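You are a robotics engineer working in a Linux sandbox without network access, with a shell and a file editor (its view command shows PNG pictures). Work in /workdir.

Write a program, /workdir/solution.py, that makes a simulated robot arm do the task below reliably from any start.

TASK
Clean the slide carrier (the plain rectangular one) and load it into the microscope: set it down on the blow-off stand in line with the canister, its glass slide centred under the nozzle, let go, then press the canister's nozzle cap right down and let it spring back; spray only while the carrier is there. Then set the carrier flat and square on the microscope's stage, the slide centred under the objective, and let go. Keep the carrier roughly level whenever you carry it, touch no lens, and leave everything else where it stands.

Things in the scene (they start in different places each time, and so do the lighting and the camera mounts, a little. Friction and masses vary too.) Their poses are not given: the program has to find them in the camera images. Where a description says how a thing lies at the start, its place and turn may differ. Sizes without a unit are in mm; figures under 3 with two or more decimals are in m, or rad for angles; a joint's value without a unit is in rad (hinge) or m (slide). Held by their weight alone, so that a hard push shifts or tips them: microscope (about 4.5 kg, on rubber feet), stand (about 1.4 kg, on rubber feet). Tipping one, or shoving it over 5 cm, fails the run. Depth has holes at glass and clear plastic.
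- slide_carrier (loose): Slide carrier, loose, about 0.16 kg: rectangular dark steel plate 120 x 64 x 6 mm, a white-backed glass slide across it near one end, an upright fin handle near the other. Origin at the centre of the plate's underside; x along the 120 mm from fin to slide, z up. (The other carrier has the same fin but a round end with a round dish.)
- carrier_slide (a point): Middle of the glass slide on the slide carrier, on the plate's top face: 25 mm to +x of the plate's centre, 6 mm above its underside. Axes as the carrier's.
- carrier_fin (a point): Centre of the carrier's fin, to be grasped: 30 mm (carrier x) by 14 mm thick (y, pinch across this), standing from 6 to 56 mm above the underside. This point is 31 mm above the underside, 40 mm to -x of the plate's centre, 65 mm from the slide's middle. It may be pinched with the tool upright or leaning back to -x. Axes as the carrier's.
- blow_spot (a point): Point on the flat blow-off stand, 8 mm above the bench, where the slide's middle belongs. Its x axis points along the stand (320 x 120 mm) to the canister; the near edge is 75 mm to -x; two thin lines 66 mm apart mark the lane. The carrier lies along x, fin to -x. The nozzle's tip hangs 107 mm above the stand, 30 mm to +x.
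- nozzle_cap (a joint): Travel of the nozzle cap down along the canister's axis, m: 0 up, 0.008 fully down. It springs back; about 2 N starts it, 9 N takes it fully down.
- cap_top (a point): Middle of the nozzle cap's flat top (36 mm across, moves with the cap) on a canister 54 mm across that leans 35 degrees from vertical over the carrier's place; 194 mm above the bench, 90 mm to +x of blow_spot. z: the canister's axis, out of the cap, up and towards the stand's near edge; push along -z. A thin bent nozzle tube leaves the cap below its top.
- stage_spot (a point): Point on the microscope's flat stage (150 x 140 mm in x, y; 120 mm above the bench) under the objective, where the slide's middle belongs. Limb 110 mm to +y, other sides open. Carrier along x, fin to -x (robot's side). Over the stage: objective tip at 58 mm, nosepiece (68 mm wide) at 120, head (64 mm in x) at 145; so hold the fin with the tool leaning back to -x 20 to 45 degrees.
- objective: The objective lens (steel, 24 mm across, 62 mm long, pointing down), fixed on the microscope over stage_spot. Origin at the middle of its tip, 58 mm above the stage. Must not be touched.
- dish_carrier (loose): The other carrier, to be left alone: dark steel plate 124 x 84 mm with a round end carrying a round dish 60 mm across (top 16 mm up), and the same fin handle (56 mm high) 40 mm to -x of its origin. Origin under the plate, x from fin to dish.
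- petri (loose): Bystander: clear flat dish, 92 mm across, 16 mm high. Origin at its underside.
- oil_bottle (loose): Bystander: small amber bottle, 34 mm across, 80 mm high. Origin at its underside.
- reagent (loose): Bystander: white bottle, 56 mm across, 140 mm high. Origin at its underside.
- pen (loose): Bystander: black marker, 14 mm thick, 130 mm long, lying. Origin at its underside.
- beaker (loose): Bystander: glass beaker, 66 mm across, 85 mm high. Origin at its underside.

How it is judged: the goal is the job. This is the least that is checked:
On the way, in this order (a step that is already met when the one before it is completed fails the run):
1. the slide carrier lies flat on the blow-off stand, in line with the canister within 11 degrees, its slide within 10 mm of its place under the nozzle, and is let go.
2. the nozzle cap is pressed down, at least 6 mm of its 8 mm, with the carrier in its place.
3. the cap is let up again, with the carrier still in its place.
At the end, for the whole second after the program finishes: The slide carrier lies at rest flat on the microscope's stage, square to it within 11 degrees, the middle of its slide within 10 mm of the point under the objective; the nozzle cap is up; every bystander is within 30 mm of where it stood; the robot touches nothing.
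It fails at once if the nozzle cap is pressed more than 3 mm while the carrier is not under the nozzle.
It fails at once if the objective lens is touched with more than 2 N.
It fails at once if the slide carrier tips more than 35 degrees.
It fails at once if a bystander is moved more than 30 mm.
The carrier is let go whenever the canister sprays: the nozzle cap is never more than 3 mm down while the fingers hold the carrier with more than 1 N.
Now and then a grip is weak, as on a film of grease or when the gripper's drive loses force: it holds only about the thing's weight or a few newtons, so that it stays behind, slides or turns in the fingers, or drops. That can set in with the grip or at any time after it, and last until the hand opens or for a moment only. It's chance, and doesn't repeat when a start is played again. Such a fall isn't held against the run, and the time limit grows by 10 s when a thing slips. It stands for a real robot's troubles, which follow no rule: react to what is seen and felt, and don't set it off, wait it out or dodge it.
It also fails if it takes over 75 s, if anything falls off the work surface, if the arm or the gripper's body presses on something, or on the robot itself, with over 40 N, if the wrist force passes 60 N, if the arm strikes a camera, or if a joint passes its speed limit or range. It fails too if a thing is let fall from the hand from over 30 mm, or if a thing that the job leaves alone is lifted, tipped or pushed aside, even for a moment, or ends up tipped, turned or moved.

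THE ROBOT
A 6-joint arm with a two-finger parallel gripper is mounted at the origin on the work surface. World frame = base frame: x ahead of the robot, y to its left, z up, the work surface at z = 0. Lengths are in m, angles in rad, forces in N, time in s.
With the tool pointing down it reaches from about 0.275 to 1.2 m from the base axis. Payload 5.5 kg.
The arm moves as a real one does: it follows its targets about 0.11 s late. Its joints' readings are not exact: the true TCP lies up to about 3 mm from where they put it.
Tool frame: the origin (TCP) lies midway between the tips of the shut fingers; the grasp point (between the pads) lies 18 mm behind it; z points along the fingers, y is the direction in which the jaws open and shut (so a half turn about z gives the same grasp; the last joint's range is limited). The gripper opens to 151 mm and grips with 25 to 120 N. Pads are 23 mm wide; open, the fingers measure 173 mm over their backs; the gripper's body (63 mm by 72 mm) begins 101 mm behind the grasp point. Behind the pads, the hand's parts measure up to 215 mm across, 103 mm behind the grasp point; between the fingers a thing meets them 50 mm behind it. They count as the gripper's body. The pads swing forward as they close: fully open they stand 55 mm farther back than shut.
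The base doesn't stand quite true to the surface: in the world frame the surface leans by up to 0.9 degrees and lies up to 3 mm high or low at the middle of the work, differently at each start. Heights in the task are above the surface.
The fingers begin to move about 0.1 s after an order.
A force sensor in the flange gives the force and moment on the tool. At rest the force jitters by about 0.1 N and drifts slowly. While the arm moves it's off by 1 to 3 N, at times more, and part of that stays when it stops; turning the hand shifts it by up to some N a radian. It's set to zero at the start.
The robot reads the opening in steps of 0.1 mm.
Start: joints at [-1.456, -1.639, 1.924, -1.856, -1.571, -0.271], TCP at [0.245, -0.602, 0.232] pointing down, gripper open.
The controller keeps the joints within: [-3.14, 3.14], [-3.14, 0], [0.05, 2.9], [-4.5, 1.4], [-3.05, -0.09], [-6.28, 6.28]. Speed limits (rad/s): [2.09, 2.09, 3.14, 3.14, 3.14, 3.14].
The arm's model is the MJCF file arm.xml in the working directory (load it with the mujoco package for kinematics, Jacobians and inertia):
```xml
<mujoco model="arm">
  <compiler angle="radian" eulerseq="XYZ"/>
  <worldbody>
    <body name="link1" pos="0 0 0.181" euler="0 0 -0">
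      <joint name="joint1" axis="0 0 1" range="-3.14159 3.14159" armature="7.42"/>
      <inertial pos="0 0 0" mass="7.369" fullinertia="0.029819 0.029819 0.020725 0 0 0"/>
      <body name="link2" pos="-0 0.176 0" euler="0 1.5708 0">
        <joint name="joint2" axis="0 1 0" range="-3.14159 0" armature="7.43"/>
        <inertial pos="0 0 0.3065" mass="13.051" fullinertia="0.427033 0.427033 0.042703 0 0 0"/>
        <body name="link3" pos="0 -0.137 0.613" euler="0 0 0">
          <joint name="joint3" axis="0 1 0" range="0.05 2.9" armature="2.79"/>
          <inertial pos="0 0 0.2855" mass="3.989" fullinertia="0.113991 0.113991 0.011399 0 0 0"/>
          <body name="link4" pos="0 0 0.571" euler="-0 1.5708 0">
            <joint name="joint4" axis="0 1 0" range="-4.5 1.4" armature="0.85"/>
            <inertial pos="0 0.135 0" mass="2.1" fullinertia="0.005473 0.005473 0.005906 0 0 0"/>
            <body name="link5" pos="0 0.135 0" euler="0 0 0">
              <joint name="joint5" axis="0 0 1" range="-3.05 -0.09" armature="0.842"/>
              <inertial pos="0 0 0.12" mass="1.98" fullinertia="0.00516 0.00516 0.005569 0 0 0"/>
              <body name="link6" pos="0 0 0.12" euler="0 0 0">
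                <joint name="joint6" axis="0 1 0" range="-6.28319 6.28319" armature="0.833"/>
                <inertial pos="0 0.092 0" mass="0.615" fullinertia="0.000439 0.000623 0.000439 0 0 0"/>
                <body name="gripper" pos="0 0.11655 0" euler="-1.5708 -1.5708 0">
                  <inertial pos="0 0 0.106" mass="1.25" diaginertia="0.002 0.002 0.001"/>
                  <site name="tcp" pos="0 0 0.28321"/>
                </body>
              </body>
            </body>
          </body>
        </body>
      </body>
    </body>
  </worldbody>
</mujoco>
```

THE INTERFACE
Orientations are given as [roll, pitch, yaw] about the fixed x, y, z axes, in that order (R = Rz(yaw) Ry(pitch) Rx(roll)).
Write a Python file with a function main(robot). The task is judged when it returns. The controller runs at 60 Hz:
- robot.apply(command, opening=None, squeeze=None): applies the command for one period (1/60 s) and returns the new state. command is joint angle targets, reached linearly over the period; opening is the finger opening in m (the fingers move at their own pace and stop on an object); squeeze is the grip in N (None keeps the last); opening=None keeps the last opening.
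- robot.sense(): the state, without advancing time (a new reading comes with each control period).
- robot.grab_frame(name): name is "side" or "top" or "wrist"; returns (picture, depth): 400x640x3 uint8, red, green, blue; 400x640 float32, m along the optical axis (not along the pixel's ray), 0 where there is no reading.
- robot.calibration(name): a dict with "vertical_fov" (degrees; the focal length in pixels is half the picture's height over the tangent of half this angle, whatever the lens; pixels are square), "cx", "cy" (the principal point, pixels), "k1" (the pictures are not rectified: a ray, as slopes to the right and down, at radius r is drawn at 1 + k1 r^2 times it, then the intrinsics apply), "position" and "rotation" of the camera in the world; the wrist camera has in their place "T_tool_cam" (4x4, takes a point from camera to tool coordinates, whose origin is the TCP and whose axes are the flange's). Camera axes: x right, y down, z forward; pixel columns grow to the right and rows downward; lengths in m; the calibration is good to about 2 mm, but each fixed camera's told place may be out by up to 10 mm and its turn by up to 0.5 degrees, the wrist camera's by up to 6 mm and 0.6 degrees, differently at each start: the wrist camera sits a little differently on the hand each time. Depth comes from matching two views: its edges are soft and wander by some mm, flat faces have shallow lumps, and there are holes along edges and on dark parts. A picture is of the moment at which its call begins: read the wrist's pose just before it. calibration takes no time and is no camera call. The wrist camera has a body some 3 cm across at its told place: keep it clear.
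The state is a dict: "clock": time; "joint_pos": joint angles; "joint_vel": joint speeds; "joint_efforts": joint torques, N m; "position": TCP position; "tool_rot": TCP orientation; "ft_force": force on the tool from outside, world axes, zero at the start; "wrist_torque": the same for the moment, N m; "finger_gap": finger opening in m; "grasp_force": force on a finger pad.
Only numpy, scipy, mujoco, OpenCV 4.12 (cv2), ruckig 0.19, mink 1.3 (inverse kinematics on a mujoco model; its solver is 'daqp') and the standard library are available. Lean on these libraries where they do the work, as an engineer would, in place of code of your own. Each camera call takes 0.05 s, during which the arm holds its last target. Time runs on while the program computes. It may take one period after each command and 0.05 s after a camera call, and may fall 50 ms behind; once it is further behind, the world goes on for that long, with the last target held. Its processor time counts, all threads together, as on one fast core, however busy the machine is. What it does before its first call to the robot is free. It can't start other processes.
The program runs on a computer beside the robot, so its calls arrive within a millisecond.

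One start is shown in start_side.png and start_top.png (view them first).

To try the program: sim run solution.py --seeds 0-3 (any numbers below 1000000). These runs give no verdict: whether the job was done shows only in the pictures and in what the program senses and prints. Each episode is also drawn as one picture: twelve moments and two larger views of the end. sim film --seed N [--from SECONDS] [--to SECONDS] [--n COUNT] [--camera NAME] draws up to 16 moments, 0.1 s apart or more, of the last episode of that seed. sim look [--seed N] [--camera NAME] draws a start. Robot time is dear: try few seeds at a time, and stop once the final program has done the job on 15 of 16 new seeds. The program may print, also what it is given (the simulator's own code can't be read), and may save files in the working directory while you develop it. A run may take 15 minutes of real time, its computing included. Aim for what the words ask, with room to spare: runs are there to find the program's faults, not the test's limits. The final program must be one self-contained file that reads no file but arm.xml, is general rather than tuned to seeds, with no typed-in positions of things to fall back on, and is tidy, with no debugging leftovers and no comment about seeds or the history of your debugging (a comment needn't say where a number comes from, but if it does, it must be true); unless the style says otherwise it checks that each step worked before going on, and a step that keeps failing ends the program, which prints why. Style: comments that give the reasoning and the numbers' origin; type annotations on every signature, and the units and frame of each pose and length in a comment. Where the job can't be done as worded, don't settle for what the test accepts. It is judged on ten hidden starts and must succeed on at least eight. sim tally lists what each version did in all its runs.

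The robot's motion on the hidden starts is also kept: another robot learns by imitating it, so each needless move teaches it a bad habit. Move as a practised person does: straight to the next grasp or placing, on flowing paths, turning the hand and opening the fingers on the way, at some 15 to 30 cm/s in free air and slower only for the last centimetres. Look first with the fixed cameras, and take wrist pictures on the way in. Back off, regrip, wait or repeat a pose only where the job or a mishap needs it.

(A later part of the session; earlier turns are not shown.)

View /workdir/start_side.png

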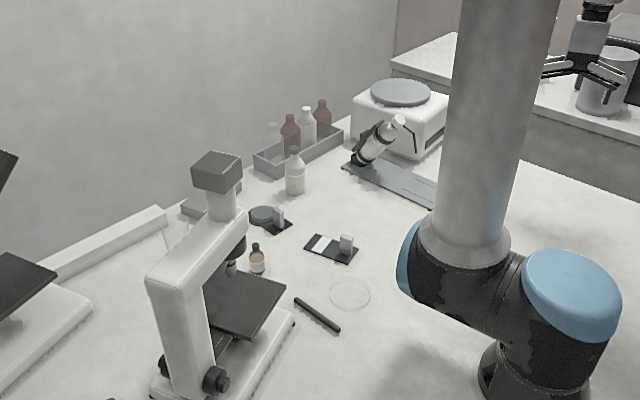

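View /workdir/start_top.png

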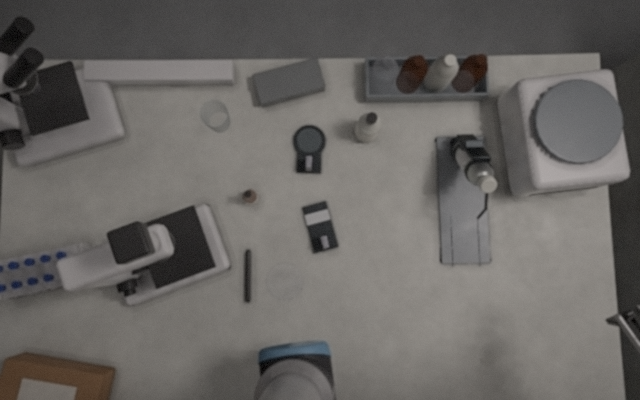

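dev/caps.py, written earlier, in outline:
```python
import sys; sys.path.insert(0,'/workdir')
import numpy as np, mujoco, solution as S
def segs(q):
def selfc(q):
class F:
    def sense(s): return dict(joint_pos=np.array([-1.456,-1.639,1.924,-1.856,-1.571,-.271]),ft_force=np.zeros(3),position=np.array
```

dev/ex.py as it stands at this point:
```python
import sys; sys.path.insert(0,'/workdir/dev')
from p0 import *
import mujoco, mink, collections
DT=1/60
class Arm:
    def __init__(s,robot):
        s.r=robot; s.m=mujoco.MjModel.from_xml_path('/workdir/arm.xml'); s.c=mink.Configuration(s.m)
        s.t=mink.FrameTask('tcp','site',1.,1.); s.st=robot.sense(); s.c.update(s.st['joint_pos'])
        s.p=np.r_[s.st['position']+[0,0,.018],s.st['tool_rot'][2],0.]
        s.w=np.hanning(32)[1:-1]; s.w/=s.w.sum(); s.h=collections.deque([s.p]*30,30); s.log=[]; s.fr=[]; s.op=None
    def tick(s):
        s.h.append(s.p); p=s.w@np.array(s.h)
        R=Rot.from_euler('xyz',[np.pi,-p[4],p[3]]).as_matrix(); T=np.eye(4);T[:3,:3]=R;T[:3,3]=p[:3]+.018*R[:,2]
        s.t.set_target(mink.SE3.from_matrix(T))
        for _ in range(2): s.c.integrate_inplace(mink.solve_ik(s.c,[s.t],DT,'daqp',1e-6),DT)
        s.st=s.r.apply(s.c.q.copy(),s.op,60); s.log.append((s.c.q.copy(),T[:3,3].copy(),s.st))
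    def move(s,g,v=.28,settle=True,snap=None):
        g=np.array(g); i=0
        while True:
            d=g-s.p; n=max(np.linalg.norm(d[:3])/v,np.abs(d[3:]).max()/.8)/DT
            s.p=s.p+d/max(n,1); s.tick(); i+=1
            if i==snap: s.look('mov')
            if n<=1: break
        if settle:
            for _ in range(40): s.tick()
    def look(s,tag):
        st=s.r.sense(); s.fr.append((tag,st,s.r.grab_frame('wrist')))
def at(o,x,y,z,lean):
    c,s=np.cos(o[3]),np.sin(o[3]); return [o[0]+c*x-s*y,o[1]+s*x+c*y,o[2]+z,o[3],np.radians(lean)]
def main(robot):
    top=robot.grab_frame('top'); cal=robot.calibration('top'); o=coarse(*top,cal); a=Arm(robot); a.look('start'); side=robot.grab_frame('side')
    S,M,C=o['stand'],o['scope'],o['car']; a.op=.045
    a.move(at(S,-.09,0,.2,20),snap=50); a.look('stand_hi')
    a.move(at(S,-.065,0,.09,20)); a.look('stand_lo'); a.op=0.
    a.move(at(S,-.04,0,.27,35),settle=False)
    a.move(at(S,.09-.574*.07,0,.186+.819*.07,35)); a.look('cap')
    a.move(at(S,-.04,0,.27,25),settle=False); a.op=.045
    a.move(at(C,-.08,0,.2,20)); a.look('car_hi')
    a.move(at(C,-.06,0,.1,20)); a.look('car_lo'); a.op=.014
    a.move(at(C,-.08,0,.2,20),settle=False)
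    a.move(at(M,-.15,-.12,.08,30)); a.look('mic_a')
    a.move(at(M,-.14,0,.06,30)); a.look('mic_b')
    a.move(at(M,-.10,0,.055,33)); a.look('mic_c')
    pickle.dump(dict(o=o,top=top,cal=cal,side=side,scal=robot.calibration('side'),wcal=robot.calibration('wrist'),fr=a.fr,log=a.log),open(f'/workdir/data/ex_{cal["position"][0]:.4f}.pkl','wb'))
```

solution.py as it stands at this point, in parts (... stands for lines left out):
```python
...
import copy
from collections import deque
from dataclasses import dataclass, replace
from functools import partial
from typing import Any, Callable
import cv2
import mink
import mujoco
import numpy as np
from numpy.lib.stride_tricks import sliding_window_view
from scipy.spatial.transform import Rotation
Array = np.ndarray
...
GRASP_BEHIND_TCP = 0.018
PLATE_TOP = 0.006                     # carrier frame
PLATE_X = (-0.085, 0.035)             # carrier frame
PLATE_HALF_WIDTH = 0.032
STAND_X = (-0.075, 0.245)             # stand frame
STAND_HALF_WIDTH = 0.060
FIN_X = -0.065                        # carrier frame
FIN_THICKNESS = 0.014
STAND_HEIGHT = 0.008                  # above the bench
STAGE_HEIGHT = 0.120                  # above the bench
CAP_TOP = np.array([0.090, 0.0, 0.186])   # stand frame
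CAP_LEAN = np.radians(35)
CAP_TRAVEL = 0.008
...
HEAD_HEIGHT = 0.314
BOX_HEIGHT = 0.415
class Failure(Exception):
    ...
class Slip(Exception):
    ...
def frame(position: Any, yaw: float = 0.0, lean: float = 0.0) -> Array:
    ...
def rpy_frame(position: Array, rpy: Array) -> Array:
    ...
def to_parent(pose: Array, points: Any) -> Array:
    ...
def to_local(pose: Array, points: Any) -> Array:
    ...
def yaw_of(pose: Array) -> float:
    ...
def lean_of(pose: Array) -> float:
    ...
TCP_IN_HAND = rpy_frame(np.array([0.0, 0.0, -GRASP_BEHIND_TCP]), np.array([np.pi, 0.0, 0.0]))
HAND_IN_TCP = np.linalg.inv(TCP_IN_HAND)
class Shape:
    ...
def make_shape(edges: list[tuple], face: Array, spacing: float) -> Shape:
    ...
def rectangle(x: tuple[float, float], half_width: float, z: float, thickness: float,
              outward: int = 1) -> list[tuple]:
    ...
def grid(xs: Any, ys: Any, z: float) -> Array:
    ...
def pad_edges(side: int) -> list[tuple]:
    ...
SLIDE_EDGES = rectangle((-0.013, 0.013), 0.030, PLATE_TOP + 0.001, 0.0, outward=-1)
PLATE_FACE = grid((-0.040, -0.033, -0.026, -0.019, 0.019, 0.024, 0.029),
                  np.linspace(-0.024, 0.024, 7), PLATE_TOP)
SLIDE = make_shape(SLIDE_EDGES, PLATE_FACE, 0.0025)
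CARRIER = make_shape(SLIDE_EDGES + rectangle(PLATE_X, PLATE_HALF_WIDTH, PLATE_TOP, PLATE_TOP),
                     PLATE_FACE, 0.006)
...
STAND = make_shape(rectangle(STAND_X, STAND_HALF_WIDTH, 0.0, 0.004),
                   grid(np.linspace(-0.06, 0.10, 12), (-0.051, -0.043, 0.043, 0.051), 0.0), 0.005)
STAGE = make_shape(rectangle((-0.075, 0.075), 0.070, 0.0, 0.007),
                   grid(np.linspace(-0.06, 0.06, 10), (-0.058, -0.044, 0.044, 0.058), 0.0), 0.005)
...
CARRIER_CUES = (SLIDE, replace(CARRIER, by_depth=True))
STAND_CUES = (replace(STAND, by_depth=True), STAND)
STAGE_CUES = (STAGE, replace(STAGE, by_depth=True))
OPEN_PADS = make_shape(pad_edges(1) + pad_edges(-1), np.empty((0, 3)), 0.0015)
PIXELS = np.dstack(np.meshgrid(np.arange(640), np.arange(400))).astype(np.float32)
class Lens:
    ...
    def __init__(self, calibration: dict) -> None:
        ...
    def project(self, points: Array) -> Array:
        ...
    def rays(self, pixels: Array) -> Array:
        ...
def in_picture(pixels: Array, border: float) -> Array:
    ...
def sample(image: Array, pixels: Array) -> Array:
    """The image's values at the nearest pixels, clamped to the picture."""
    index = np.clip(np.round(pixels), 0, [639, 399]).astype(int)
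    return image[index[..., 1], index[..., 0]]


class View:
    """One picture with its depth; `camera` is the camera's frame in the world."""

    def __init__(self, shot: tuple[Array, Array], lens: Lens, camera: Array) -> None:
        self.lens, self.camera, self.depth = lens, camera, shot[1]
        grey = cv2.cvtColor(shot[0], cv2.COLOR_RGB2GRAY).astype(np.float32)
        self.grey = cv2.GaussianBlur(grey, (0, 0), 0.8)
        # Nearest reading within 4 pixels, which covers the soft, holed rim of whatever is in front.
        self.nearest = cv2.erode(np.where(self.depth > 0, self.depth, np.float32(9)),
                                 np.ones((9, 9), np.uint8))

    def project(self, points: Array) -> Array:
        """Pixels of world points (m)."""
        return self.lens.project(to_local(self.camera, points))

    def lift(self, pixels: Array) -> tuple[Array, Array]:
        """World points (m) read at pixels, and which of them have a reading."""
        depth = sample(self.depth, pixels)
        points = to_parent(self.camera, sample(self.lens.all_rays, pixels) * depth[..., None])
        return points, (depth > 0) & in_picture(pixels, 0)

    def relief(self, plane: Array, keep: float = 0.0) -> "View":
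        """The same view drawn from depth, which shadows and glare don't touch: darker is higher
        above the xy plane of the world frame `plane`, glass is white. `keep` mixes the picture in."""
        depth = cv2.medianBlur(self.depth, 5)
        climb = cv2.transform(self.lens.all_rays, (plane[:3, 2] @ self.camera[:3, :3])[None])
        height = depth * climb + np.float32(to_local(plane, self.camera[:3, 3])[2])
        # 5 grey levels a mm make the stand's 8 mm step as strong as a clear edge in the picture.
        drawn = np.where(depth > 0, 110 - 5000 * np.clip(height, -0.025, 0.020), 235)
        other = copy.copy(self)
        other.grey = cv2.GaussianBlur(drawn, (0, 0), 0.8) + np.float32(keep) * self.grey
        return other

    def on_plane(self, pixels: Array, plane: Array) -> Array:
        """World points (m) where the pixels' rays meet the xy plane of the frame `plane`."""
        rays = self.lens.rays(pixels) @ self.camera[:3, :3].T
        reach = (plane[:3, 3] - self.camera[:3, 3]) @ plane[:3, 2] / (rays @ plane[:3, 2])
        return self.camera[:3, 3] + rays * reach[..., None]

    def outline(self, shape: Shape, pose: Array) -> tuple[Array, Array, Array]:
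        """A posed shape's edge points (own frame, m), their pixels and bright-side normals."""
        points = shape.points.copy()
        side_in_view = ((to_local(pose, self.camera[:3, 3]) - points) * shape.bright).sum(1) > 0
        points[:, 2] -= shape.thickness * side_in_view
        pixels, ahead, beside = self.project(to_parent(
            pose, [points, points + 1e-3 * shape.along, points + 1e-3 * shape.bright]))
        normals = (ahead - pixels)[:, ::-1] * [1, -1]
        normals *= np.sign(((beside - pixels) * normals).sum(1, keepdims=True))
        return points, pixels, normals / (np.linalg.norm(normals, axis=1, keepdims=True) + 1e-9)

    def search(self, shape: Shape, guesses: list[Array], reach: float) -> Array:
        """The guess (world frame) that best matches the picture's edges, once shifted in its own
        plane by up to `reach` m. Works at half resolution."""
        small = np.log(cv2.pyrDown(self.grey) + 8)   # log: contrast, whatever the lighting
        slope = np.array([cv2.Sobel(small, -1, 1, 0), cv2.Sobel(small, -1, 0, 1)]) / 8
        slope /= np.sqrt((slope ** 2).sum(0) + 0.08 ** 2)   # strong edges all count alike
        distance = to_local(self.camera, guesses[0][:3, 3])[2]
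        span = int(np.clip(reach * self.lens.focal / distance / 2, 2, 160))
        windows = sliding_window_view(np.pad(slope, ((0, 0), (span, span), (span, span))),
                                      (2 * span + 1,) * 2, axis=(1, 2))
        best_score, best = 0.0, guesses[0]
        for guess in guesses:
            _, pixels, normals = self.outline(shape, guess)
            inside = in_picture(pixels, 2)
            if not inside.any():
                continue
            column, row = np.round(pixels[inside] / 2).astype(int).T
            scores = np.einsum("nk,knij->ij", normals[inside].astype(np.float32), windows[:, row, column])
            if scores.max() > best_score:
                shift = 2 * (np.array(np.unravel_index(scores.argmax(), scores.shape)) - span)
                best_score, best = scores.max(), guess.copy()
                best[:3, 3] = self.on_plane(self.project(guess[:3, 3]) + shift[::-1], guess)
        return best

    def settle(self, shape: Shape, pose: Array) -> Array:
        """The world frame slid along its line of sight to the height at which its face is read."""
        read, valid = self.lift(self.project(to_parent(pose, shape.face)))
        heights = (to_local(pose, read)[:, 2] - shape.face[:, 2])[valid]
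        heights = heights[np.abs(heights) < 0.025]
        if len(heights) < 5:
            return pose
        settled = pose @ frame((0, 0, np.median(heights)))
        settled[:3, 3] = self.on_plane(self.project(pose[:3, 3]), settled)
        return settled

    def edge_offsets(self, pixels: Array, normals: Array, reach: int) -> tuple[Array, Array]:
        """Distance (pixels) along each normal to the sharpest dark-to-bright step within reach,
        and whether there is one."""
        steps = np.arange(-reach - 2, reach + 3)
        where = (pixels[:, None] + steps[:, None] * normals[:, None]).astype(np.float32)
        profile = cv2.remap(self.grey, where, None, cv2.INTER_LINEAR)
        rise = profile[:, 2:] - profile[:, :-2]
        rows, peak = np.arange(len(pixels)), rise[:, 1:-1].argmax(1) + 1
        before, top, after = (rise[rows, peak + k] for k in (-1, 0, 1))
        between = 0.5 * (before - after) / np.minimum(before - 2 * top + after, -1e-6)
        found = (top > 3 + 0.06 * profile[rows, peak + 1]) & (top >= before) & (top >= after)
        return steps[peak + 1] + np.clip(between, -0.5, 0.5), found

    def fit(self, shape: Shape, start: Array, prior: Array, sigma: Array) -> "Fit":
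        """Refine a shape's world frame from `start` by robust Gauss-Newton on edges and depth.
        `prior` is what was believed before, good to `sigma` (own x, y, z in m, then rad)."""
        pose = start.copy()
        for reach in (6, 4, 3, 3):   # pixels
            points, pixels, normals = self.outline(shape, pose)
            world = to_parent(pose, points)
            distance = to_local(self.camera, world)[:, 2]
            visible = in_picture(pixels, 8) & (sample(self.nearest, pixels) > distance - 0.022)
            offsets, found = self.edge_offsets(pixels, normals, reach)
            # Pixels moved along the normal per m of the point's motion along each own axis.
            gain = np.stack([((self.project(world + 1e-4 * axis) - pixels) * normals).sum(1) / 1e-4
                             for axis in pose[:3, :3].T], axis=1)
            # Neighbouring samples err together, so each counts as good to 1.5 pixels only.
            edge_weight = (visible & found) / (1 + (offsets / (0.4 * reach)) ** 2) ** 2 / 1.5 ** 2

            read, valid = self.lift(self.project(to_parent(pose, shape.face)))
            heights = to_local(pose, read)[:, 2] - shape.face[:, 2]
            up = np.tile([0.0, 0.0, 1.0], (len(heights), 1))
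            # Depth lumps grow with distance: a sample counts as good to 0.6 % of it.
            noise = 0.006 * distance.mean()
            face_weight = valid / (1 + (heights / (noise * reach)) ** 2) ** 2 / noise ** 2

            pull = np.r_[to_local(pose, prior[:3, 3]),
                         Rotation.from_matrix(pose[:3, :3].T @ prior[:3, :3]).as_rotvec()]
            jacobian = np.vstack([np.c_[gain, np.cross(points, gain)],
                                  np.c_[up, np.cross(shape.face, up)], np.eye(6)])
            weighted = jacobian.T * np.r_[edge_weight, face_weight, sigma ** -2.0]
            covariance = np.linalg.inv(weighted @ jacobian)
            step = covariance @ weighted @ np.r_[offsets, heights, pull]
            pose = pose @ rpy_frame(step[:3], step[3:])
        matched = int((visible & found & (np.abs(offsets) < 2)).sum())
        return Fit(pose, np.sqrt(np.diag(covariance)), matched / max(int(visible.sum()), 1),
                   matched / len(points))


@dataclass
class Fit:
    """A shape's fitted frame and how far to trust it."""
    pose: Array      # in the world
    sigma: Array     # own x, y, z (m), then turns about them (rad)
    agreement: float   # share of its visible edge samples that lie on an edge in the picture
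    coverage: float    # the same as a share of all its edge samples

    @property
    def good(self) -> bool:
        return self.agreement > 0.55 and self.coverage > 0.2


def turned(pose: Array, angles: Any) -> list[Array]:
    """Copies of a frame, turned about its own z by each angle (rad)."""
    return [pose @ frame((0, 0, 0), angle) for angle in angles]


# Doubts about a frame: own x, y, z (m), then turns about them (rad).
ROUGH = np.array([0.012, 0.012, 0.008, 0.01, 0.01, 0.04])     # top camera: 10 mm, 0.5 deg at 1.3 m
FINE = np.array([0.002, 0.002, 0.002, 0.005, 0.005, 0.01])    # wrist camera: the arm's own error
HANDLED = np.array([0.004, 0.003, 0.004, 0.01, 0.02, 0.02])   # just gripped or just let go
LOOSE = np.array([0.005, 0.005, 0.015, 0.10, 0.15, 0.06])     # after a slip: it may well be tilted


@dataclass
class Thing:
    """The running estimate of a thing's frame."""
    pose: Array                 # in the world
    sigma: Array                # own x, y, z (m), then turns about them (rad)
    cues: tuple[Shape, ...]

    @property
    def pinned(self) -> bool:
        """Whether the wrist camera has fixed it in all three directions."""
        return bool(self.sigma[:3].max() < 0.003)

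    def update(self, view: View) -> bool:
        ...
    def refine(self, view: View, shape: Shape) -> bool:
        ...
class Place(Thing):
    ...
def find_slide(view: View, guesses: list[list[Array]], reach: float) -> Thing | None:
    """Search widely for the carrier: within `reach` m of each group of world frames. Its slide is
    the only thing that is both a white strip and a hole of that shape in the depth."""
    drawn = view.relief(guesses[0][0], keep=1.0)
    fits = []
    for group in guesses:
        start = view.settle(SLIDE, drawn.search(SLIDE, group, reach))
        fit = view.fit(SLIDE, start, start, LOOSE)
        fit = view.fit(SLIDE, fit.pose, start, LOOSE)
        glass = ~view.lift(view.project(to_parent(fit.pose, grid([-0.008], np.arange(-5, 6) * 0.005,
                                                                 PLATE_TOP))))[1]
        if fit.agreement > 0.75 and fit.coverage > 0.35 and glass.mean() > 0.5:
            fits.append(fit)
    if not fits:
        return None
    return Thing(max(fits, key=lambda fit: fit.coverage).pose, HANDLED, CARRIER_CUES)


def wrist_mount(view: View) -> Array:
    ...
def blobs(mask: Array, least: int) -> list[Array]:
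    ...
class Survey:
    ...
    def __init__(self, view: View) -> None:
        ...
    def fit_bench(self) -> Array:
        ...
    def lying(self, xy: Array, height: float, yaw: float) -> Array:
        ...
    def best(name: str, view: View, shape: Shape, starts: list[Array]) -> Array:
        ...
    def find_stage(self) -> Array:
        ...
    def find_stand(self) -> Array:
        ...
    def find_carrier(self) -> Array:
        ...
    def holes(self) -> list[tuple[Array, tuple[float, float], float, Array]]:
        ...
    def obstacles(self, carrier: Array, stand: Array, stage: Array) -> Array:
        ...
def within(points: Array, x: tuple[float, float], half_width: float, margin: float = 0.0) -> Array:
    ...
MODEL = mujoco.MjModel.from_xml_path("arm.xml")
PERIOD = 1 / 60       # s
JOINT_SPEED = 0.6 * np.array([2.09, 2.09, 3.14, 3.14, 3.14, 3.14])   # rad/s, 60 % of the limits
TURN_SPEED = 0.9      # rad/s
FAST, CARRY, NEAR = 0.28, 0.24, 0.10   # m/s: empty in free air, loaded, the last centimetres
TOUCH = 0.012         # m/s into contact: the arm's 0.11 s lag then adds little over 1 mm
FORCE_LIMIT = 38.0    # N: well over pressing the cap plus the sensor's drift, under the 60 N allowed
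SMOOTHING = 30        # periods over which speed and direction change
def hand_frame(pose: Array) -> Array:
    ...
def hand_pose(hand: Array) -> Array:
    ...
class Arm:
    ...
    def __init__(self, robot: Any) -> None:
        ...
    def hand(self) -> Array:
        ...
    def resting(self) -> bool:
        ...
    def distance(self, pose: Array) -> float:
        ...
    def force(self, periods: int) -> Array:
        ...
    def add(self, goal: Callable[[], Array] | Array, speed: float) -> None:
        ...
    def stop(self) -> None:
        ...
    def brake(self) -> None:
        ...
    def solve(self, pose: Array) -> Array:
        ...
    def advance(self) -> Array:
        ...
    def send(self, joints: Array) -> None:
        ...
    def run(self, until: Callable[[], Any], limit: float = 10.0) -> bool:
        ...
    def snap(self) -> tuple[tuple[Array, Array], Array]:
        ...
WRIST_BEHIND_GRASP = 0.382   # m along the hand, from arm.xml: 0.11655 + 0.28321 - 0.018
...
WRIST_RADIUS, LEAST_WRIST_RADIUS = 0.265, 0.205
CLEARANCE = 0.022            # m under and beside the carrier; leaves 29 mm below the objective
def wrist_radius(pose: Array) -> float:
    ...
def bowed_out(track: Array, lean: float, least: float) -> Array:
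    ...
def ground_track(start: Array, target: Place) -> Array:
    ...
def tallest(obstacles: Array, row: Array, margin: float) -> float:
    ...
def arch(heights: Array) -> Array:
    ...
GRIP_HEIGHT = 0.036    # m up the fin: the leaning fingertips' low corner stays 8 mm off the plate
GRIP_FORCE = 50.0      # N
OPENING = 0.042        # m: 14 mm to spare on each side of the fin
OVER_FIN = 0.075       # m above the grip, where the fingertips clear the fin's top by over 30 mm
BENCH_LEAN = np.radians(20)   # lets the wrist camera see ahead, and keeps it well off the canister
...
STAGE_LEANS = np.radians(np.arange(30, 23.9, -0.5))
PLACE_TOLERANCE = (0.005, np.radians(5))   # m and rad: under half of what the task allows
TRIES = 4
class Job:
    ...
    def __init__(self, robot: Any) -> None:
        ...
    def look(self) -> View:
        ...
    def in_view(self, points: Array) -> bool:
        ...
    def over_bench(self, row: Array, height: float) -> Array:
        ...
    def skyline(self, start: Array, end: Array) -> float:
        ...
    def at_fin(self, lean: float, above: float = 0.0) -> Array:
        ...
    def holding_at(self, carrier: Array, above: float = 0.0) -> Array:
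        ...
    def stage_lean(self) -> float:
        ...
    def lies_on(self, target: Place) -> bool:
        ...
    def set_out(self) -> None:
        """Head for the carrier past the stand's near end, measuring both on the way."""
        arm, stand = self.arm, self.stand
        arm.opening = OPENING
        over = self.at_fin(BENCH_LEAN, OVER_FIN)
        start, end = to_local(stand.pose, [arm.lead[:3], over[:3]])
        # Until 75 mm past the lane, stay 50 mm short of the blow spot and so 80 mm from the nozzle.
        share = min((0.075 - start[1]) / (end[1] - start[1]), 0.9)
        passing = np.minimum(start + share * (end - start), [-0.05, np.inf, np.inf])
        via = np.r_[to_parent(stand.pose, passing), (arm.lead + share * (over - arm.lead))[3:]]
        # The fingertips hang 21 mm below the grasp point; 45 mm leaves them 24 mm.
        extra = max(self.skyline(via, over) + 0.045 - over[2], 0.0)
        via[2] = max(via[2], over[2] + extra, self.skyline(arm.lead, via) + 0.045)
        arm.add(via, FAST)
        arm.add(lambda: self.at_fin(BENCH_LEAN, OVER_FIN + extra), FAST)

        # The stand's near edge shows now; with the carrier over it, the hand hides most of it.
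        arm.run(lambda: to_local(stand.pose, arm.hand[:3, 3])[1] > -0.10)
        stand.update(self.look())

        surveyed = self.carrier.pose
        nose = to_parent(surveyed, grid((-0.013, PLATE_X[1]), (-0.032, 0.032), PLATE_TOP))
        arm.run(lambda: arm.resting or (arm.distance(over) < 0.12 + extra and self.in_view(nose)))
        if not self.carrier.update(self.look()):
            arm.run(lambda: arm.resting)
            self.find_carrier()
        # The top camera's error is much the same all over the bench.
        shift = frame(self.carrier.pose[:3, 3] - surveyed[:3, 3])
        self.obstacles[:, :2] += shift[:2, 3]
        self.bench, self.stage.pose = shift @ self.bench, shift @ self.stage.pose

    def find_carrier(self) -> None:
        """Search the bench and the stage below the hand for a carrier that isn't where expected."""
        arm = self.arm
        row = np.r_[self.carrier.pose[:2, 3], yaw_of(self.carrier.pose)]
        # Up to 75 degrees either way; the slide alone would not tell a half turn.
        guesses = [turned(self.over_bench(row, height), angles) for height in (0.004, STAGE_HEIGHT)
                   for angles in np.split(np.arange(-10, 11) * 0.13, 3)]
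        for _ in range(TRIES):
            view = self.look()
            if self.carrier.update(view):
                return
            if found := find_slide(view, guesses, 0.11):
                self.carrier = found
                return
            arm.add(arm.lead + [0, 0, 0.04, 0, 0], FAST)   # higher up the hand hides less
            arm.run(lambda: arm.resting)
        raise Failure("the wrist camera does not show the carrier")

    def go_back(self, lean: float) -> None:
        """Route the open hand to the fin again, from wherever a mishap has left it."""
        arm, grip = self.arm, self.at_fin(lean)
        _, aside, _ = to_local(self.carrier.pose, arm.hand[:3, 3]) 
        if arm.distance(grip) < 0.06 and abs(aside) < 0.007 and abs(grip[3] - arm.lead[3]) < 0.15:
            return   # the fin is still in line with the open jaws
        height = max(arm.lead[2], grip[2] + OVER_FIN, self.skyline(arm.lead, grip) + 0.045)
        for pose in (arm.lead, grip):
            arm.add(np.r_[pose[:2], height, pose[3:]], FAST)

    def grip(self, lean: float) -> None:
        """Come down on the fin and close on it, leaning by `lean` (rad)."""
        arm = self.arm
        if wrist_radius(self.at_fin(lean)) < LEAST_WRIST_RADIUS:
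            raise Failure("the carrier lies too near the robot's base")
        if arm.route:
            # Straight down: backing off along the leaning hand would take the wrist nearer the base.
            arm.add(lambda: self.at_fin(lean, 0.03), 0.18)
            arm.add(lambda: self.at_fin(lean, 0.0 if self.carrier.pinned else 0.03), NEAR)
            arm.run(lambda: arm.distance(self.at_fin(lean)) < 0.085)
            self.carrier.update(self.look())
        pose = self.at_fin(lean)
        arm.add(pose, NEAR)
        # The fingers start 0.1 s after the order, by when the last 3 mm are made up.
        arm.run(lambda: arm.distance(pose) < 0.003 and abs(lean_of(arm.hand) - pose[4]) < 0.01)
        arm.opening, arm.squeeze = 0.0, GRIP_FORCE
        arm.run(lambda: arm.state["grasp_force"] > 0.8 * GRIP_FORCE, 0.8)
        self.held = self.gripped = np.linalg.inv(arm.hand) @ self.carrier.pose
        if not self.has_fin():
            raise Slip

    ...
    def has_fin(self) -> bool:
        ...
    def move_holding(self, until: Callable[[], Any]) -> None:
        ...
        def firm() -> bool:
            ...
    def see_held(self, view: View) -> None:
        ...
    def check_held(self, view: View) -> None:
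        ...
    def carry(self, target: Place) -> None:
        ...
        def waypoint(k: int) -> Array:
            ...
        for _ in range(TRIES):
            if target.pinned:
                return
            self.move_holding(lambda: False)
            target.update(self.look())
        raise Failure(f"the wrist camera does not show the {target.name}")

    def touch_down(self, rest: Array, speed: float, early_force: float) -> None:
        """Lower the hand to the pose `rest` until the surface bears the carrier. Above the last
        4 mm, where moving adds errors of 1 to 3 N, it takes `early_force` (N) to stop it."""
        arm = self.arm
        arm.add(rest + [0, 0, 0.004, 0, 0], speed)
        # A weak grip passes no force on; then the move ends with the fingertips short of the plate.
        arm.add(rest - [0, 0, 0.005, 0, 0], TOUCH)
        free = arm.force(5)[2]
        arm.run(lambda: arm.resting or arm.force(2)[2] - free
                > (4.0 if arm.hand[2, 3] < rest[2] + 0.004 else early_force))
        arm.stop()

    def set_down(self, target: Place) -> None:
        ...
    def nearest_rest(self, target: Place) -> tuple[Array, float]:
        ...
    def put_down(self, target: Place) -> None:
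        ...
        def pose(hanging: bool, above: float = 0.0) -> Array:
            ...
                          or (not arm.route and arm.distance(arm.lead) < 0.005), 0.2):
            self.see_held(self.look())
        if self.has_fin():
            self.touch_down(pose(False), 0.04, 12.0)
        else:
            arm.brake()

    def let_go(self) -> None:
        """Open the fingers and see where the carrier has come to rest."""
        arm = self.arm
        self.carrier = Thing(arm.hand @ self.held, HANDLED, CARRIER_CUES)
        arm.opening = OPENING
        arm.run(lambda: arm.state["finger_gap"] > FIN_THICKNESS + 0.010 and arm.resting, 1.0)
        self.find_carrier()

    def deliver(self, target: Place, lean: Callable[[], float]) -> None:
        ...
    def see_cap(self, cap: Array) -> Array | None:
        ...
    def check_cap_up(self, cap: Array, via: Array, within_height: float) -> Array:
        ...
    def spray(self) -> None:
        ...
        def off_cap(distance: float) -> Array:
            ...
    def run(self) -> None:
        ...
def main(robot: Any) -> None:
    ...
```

```bash
cd /workdir; cat dev/a_perc.py dev/b_job.py dev/c_job.py > solution.py; mv dev/a_perc.py dev/b_job.py dev/c_job.py data/old/; cat > dev/ed.py <<'E'
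s=open('/workdir/solution.py').read()
def rep(a,b):
    global s
    assert s.count(a)==1,(s.count(a),a)
    s=s.replace(a,b)
def span(a,b,new):
    global s
    i=s.index(a); j=s.index(b,i); s=s[:i]+new+s[j:]
def save(): open('/workdir/solution.py','w').write(s)
E
cat > dev/e1.py <<'E'
from ed import *
rep('''        return Fit(pose, np.sqrt(np.diag(covariance)), matched / max(int(visible.sum()), 1),
                   matched / len(points))''','''        open_face = np.abs(heights[valid & (heights < 0.04)])   # anything higher is just in the way
        return Fit(pose, np.sqrt(np.diag(covariance)), matched / max(int(visible.sum()), 1),
                   matched / len(points), len(open_face) < 5 or (open_face < 0.004).mean() > 0.4)''')
span('    pose: Array      # in the world\n    sigma: Array     # own','\n\ndef turned','''    pose: Array        # in the world
    sigma: Array       # own x, y, z (m), then turns about them (rad)
    agreement: float   # share of its visible edge samples that lie on an edge in the picture
    coverage: float    # the same as a share of all its edge samples
    solid: bool        # the depth finds its face where the fit puts it

    @property
    def good(self) -> bool:
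        """Whether to believe it; much of a thing may be hidden or out of the picture."""
        return self.solid and self.agreement > 0.55 and self.coverage > 0.2
''')
rep('if fit.agreement > 0.75 and fit.coverage > 0.35 and','if fit.good and fit.agreement > 0.75 and')
rep('''        if arm.route:
            # Straight down: backing off along the leaning hand would take the wrist nearer the base.
            arm.add(lambda: self.at_fin(lean, 0.03), 0.18)
            arm.add(lambda: self.at_fin(lean, 0.0 if self.carrier.pinned else 0.03), NEAR)
''','''        if arm.route or arm.distance(self.at_fin(lean)) > 0.06:
            # Straight down: coming along the leaning hand would take the wrist nearer the base.
            for above, speed in ((0.06, FAST), (0.03, 0.18), (0.0, NEAR)):   # m, m/s
                arm.add(partial(self.at_fin, lean, above), speed)
''')
rep("arm.hand[:3, 3]) \n","arm.hand[:3, 3])\n")
rep('''            arm.add(arm.lead + [0, 0, 0.04, 0, 0], FAST)   # higher up the hand hides less
''','''            # From farther back, the hand and the microscope's head hide less.
            back = hand_pose(hand_frame(arm.lead) @ frame((0, 0, 0.045)))
            arm.add(back if wrist_radius(back) > 0.23 else arm.lead + [0, 0, 0.045, 0, 0], FAST)
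''')
span('    def touch_down(','    def let_go(','''    def lower(self, rest: Array, speed: float) -> None:
        """Route the hand down to the pose `rest`, at `speed` (m/s) until the last 4 mm."""
        if self.arm.route or self.arm.lead[2] > rest[2] + 0.004:
            self.arm.add(rest + [0, 0, 0.004, 0, 0], speed)
        # A weak grip passes no force on; the move then ends with the fingertips short of the plate.
        self.arm.add(rest - [0, 0, 0.005, 0, 0], TOUCH)

    def touch_down(self, rest: Array, early_force: float) -> None:
        """Stop once the surface bears the carrier, which is expected at the hand pose `rest`. That
        takes 4 N, just over the sensor's error, or `early_force` (N) while still higher up."""
        arm = self.arm
        free = arm.force(5)[2]
        arm.run(lambda: arm.resting or arm.force(2)[2] - free
                > (4.0 if arm.hand[2, 3] < rest[2] + 0.004 else early_force))
        arm.stop()

    def set_down(self, target: Place) -> None:
        """Set the carrier, which is on its way down, on the target."""
        rest = self.holding_at(target.pose)
        self.lower(rest, 0.06)
        self.move_holding(lambda: self.arm.hand[2, 3] < rest[2] + 0.012)
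        self.touch_down(rest, 8.0)

    def nearest_rest(self, target: Place, view: View) -> tuple[Array, float]:
        """The nearest world frame to put a slipping carrier down at, and the room (m) ahead of the
        hand there: where it came from, where it is going, or a clear patch of bench."""
        here = self.arm.hand @ self.held
        options = [(self.carrier.pose, self.stage.room_ahead)]
        if target.pinned:
            options.append((target.pose, target.room_ahead))
        rows = grid(*[np.arange(-3, 4) * 0.03] * 2, 0.0) + np.r_[here[:2, 3], yaw_of(here)]
        rows = bowed_out(rows, self.arm.lead[4], WRIST_RADIUS + 0.015)
        for row in sorted(rows, key=lambda row: np.linalg.norm(row[:2] - here[:2, 3])):
            if tallest(self.obstacles, row, 0.04) == 0.0:   # 40 mm is room for the open hand too
                # The bench's height is read beside the carrier, as the stage's would be.
                options.append((view.settle(STAGE, self.over_bench(row, 0.0)), self.stand.room_ahead))
                break
        return min(options, key=lambda option: np.linalg.norm(option[0][:3, 3] - here[:3, 3]))

    def put_down(self, target: Place) -> None:
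        """After a slip: get the carrier onto a surface soon, if it is still between the fingers."""
        arm = self.arm
        arm.brake()
        if not self.has_fin():
            return
        view = self.look()
        self.see_held(view)
        spot, room = self.nearest_rest(target, view)
        lean, top = arm.lead[4], arm.lead[2]

        def pose(hanging: bool, above: float = 0.0) -> Array:
            """Hand pose with the carrier flat on the spot, or hanging as it does with its low end
            `above` m over it. From the one to the other it pivots on its nose and need not scrape."""
            x, _, z = np.linalg.inv(self.held)[:3, 3]   # grasp point, carrier frame
            if hanging:
                ends = to_parent(frame((0, 0, 0), 0.0, lean) @ self.held, grid(PLATE_X, [0], 0.0))
                x, z = x + np.clip(PLATE_X[1] - x - ends[1, 0], 0, room), above - ends[:, 2].min()
            position = to_parent(spot, (x, 0, max(z, GRIP_HEIGHT - 0.002)))
            return np.r_[position[:2], min(position[2], top), yaw_of(spot), lean]

        if np.linalg.norm((pose(True) - arm.lead)[:2]) > 0.035:
            # Something may stand between: cross with the low end 12 mm over it.
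            above = max(self.skyline(arm.lead, pose(True)) - spot[2, 3], 0.0) + 0.012
            top = np.inf
            arm.add(np.r_[arm.lead[:2], max(arm.lead[2], pose(True, above)[2]), arm.lead[3:]], 0.15)
            arm.add(partial(pose, True, above), CARRY)
        else:
            arm.add(partial(pose, True, 0.02), CARRY)
        arm.add(partial(pose, True, 0.004), 0.06)
        # It may go on slipping, so keep measuring it.
        while not arm.run(lambda: not self.has_fin()
                          or (not arm.route and arm.distance(arm.lead) < 0.005), 0.2):
            self.see_held(self.look())
        if not self.has_fin():
            arm.brake()
            return
        self.see_held(self.look())
        self.lower(pose(False), 0.04)
        self.touch_down(pose(False), 12.0)   # enough to turn the fin back between the pads

''')
save()
E
python dev/e1.py; cat > dev/mock.py <<'E'
import sys; sys.path[:0]=['/workdir','/workdir/dev']
from caps import *
import collections, multiprocessing as mp
from scipy.spatial.transform import Rotation as Rot
def fk(q):
    D.qpos[:]=q; mujoco.mj_kinematics(M,D); s=D.site('tcp'); T=np.eye(4); T[:3,:3]=s.xmat.reshape(3,3); T[:3,3]=s.xpos; return T
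def boxd(P,c,h): return np.linalg.norm(np.maximum(np.abs(P-c)-h,0),axis=-1)
HAND=np.array([(x,y*s,z) for z,w,t in [(-.018,.033,.0115),(.02,.036,.0115),(.045,.055,.02),(.075,.056,.02),(.10,.055,.03),(.14,.036,.032),(.18,.036,.032)] for x in(-t,0,t) for y in(0,w/2,w) for s in(-1,1)])
PL=S.grid(np.linspace(-.085,.035,7),np.linspace(-.032,.032,5),.003)
NOZ=np.vstack([np.linspace((.03,0,.107),(.044,0,.16),8),np.linspace((.044,0,.16),(.08,0,.172),6)])
AX=np.array([-.574,0,.819]); CAN=np.array([S.CAP_TOP-AX*t for t in np.linspace(.05,.2,12)])
class Fake:
    def __init__(s,car,stand,stage):
        s.q=F().sense()['joint_pos']; s.dq=collections.deque([s.q]*3,3); s.t=0; s.gap=.15; s.o=.15; s.car=car; s.stand=stand; s.stage=stage; s.held=None; s.m={}; s.f=np.zeros(3); s.n=0; s.ph=''
    def put(s,k,v):
        if v<s.m.get(k,(9,))[0]: s.m[k]=(round(float(v),3),s.ph)
    def apply(s,q,o=None,z=None):
        if o is not None: s.o=o
        s.dq.append(np.array(q)); q0=s.q; s.q=s.q+(s.dq[0]-s.q)*.22; s.t+=1/60; H=fk(s.q)@S.HAND_IN_TCP; s.put('speed',1-np.abs((s.q-q0)*60/[2.09,2.09,3.14,3.14,3.14,3.14]).max())
        s.gap+=np.clip(s.o-s.gap,-.0027,.0027); near=np.linalg.norm(S.to_local(s.car,H[:3,3])-[-.065,0,.036])<.02
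        if near and s.gap<.0125:
            s.gap=.012
            if s.held is None: s.held=np.linalg.inv(H)@s.car
        if s.gap>.014: s.held=None
        s.f=np.zeros(3)
        if s.held is not None:
            s.car=H@s.held
            for T in(s.stand,s.stage):
                p=S.to_local(T,s.car[:3,3])
                if np.hypot(*p[:2])<.03: s.f[2]=max(-p[2],0)*6000
        c=s.stand@S.frame(S.CAP_TOP,0,S.CAP_LEAN); p=S.to_local(c,H[:3,3]); d=.018-p[2]
        if np.hypot(*p[:2])<.015 and 0<d<.02: s.f=c[:3,2]*(2+min(d,.008)*875+max(d-.008,0)*8000)
        s.n+=1
        if s.n%3==0:
            o=segs(s.q); s.put('self',selfc(s.q)[0]); s.put('r',np.hypot(*S.to_parent(H,[0,0,.382])[:2])); s.put('q3',2.9-s.q[2])
            mic=lambda P:np.minimum.reduce([boxd(P,*b) for b in [((0,0,.245),(.031,.031,.05)),((0,.06,.17),(.032,.1,.025)),((0,.135,.04),(.032,.027,.16)),((0,0,.13),(.03,.03,.015)),((0,0,.09),(.012,.012,.032))]]).min()
            s.put('arm-mic',min(mic(S.to_local(s.stage,P))-r for P,r in o.values()))
            s.put('sidecam',min(np.linalg.norm(P-[-.09,.64,.79],axis=1).min()-r for P,r in o.values())); s.put('elbowz',o['up'][0][-1,2])
            hp=S.to_parent(H,HAND); cam=S.to_parent(H,[[.098,0,.206]])
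            s.put('cam-mic',mic(S.to_local(s.stage,cam))-.015); s.put('hand-mic',mic(S.to_local(s.stage,hp)))
            can=lambda P:min(np.linalg.norm(P[:,None]-NOZ,axis=2).min()-.004,np.linalg.norm(P[:,None]-CAN,axis=2).min()-.033)
            if not(np.hypot(*p[:2])<.012 and p[2]<.05): s.put('hand-can',can(S.to_local(s.stand,hp)))
            s.put('cam-can',can(S.to_local(s.stand,cam))-.015)
            if s.held is None: s.put('hand-stage',boxd(S.to_local(s.stage,hp),(0,0,-.005),(.075,.07,.005)).min() if s.t<8 else 9)
            else:
                pl=S.to_parent(s.car,PL); s.put('plate-can',can(S.to_local(s.stand,pl))); P=S.to_local(s.stage,pl); s.put('plate-mic',mic(P))
                if np.hypot(*S.to_local(s.stage,s.car[:3,3])[:2])>.03: s.put('plate-stage',boxd(P,(0,0,-.005),(.075,.07,.005)).min()-.003)
        return s.sense()
    def sense(s):
        T=fk(s.q); return dict(clock=s.t,joint_pos=s.q,position=T[:3,3],tool_rot=Rot.from_matrix(T[:3,:3]).as_euler('xyz'),ft_force=s.f,finger_gap=s.gap,grasp_force=50.*(s.held is not None))
    def grab_frame(s,n):
        for _ in range(3): s.apply(s.dq[-1])
def layout(seed):
    g=np.random.default_rng(seed); U=g.uniform
    while True:
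        stand=S.frame((U(.40,.52),U(-.39,-.15),.008),np.radians(U(-21,4))); stage=S.frame((U(.42,.63),U(.17,.37),.12),np.radians(U(-4,28))); car=S.frame((U(.51,.74),U(-.13,.14),0),np.radians(U(-39,36)))
        pl=S.to_parent(car,PL)
        if np.hypot(*stand[:2,3])>.46 and np.hypot(*stage[:2,3])>.49 and not S.within(S.to_local(stand,pl),S.STAND_X,.06,.025).any() and boxd(S.to_local(stage,pl)[:,:2],(0,.04),(.085,.13)).min()>.03: return car,stand,stage
def one(seed):
    car,stand,stage=layout(seed); R=Fake(car,stand,stage); J=S.Job.__new__(S.Job); e=S.frame(np.random.default_rng(seed).uniform(-1,1,3)*[.014,.014,.005])
    J.carrier=S.Thing(e@car,S.ROUGH,S.CARRIER_CUES); J.stand=S.Place(e@stand,S.ROUGH,(),'stand',.008,(.035,.085),.03); J.stage=S.Place(e@stage,S.ROUGH,(),'stage',.12,(-.005,.075),.004)
    J.obstacles=S.to_parent(e@stage,S.grid(np.linspace(-.075,.075,31),np.linspace(-.07,.07,29),0)); J.obstacles[:,2]=.12; J.bench=S.frame((0,0,e[2,3])); J.arm=S.Arm(R)
    J.lens=S.Lens(dict(vertical_fov=54.9,cx=324,cy=196,k1=-.07)); J.mount=S.TCP_IN_HAND@np.array([[0,-.9335,-.3586,.098],[1,0,0,-.004],[0,-.3586,.9335,-.224],[0,0,0,1]])
    def upd(t,v): t.pose=(stand if t is J.stand else stage if t is J.stage else R.car).copy(); t.sigma=S.FINE; return True
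    S.Thing.update=upd; J.look=lambda:J.arm.snap(); J.see_held=lambda v:None; J.see_cap=lambda c:(J.look(),np.zeros(3))[1]
    for n in('set_out','grip','carry','spray','let_go'):
        def w(*a,_f=getattr(J,n),_n=n): R.ph=_n+('2' if R.t>11 else ''); return _f(*a)
        setattr(J,n,w)
    try: J.run(); ok='ok'
    except S.Failure as f: ok=str(f)
    return seed,ok,R.t,R.m
if __name__=='__main__':
    res=mp.Pool(4).map(one,range(int(sys.argv[1])))
    sh=lambda s:[(np.round(T[:2,3],2).tolist(),round(np.degrees(S.yaw_of(T)))) for T in layout(s)]
    print('fails',[(r[0],r[1],sh(r[0])) for r in res if r[1]!='ok'],'time',np.percentile([r[2] for r in res],[0,50,100]))
    for k in res[0][3]:
        v=sorted((r[3][k],r[0]) for r in res if k in r[3]); print(k,'p10',v[len(v)//10][0],'worst',v[:3],sh(v[0][1]))
E
export OPENBLAS_NUM_THREADS=1; time python dev/mock.py 200
```

```text
fails [] time [14.71666667 16.38333333 18.56666667]
speed p10 (0.403, 'carry2') worst [((0.229, 'carry'), 170), ((0.305, 'carry'), 88), ((0.332, 'carry'), 29)] [([0.52, -0.01], -30), ([0.48, -0.18], 1), ([0.44, 0.24], 10)]
self p10 (0.036, 'carry2') worst [((0.025, 'grip'), 198), ((0.026, 'carry2'), 87), ((0.027, 'carry2'), 55)] [([0.62, -0.08], -19), ([0.5, -0.19], -19), ([0.54, 0.33], 25)]
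r p10 (0.265, 'carry') worst [((0.24, 'let_go2'), 125), ((0.242, 'carry2'), 164), ((0.247, 'grip'), 8)] [([0.69, 0.11], -15), ([0.5, -0.27], -11), ([0.46, 0.19], 21)]
q3 p10 (0.076, 'carry2') worst [((0.055, 'carry'), 198), ((0.059, 'carry2'), 55), ((0.061, 'carry2'), 87)] [([0.62, -0.08], -19), ([0.5, -0.19], -19), ([0.54, 0.33], 25)]
arm-mic p10 (0.034, 'let_go2') worst [((-0.05, 'grip'), 20), ((-0.05, 'grip'), 25), ((-0.05, 'grip'), 125)] [([0.7, 0.09], -39), ([0.45, -0.24], -14), ([0.48, 0.18], -2)]
sidecam p10 (0.183, 'grip') worst [((0.183, 'carry'), 8), ((0.183, 'carry'), 63), ((0.183, 'carry'), 70)] [([0.61, -0.03], -31), ([0.44, -0.15], -13), ([0.59, 0.34], 9)]
elbowz p10 (0.557, 'carry2') worst [((0.498, 'carry2'), 125), ((0.499, 'carry2'), 164), ((0.514, 'carry2'), 123)] [([0.69, 0.11], -15), ([0.5, -0.27], -11), ([0.46, 0.19], 21)]
cam-mic p10 (0.021, 'let_go2') worst [((0.013, 'let_go2'), 8), ((0.013, 'let_go2'), 19), ((0.013, 'let_go2'), 34)] [([0.61, -0.03], -31), ([0.44, -0.15], -13), ([0.59, 0.34], 9)]
hand-mic p10 (0.033, 'let_go2') worst [((0.009, 'carry'), 170), ((0.009, 'carry2'), 12), ((0.01, 'carry2'), 94)] [([0.52, -0.01], -30), ([0.48, -0.18], 1), ([0.44, 0.24], 10)]
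hand-can p10 (0.031, 'spray') worst [((0.016, 'carry'), 175), ((0.031, 'spray'), 2), ((0.031, 'spray'), 8)] [([0.65, -0.06], 27), ([0.44, -0.22], -2), ([0.62, 0.34], 26)]
cam-can p10 (0.115, 'let_go') worst [((0.115, 'let_go'), 0), ((0.115, 'let_go'), 1), ((0.115, 'let_go'), 2)] [([0.65, 0.07], 2), ([0.48, -0.33], -20), ([0.42, 0.33], 25)]
hand-stage p10 (0.039, 'grip') worst [((0.006, 'grip'), 20), ((0.007, 'grip'), 22), ((0.007, 'grip'), 134)] [([0.7, 0.09], -39), ([0.45, -0.24], -14), ([0.48, 0.18], -2)]
plate-can p10 (0.063, 'carry') worst [((0.051, 'carry'), 84), ((0.051, 'carry2'), 188), ((0.055, 'carry2'), 94)] [([0.66, -0.05], -18), ([0.49, -0.17], -2), ([0.61, 0.22], 20)]
plate-mic p10 (0.033, 'carry') worst [((0.033, 'carry'), 2), ((0.033, 'carry'), 23), ((0.033, 'carry'), 27)] [([0.55, -0.12], -18), ([0.43, -0.32], -1), ([0.44, 0.29], 19)]
plate-stage p10 (0.02, 'carry2') worst [((0.019, 'carry2'), 157), ((0.019, 'carry2'), 174), ((0.02, 'carry'), 23)] [([0.52, 0.06], 26), ([0.43, -0.18], -11), ([0.46, 0.24], 25)]

real	3m18.595s
user	12m11.160s
sys	0m7.720s
```

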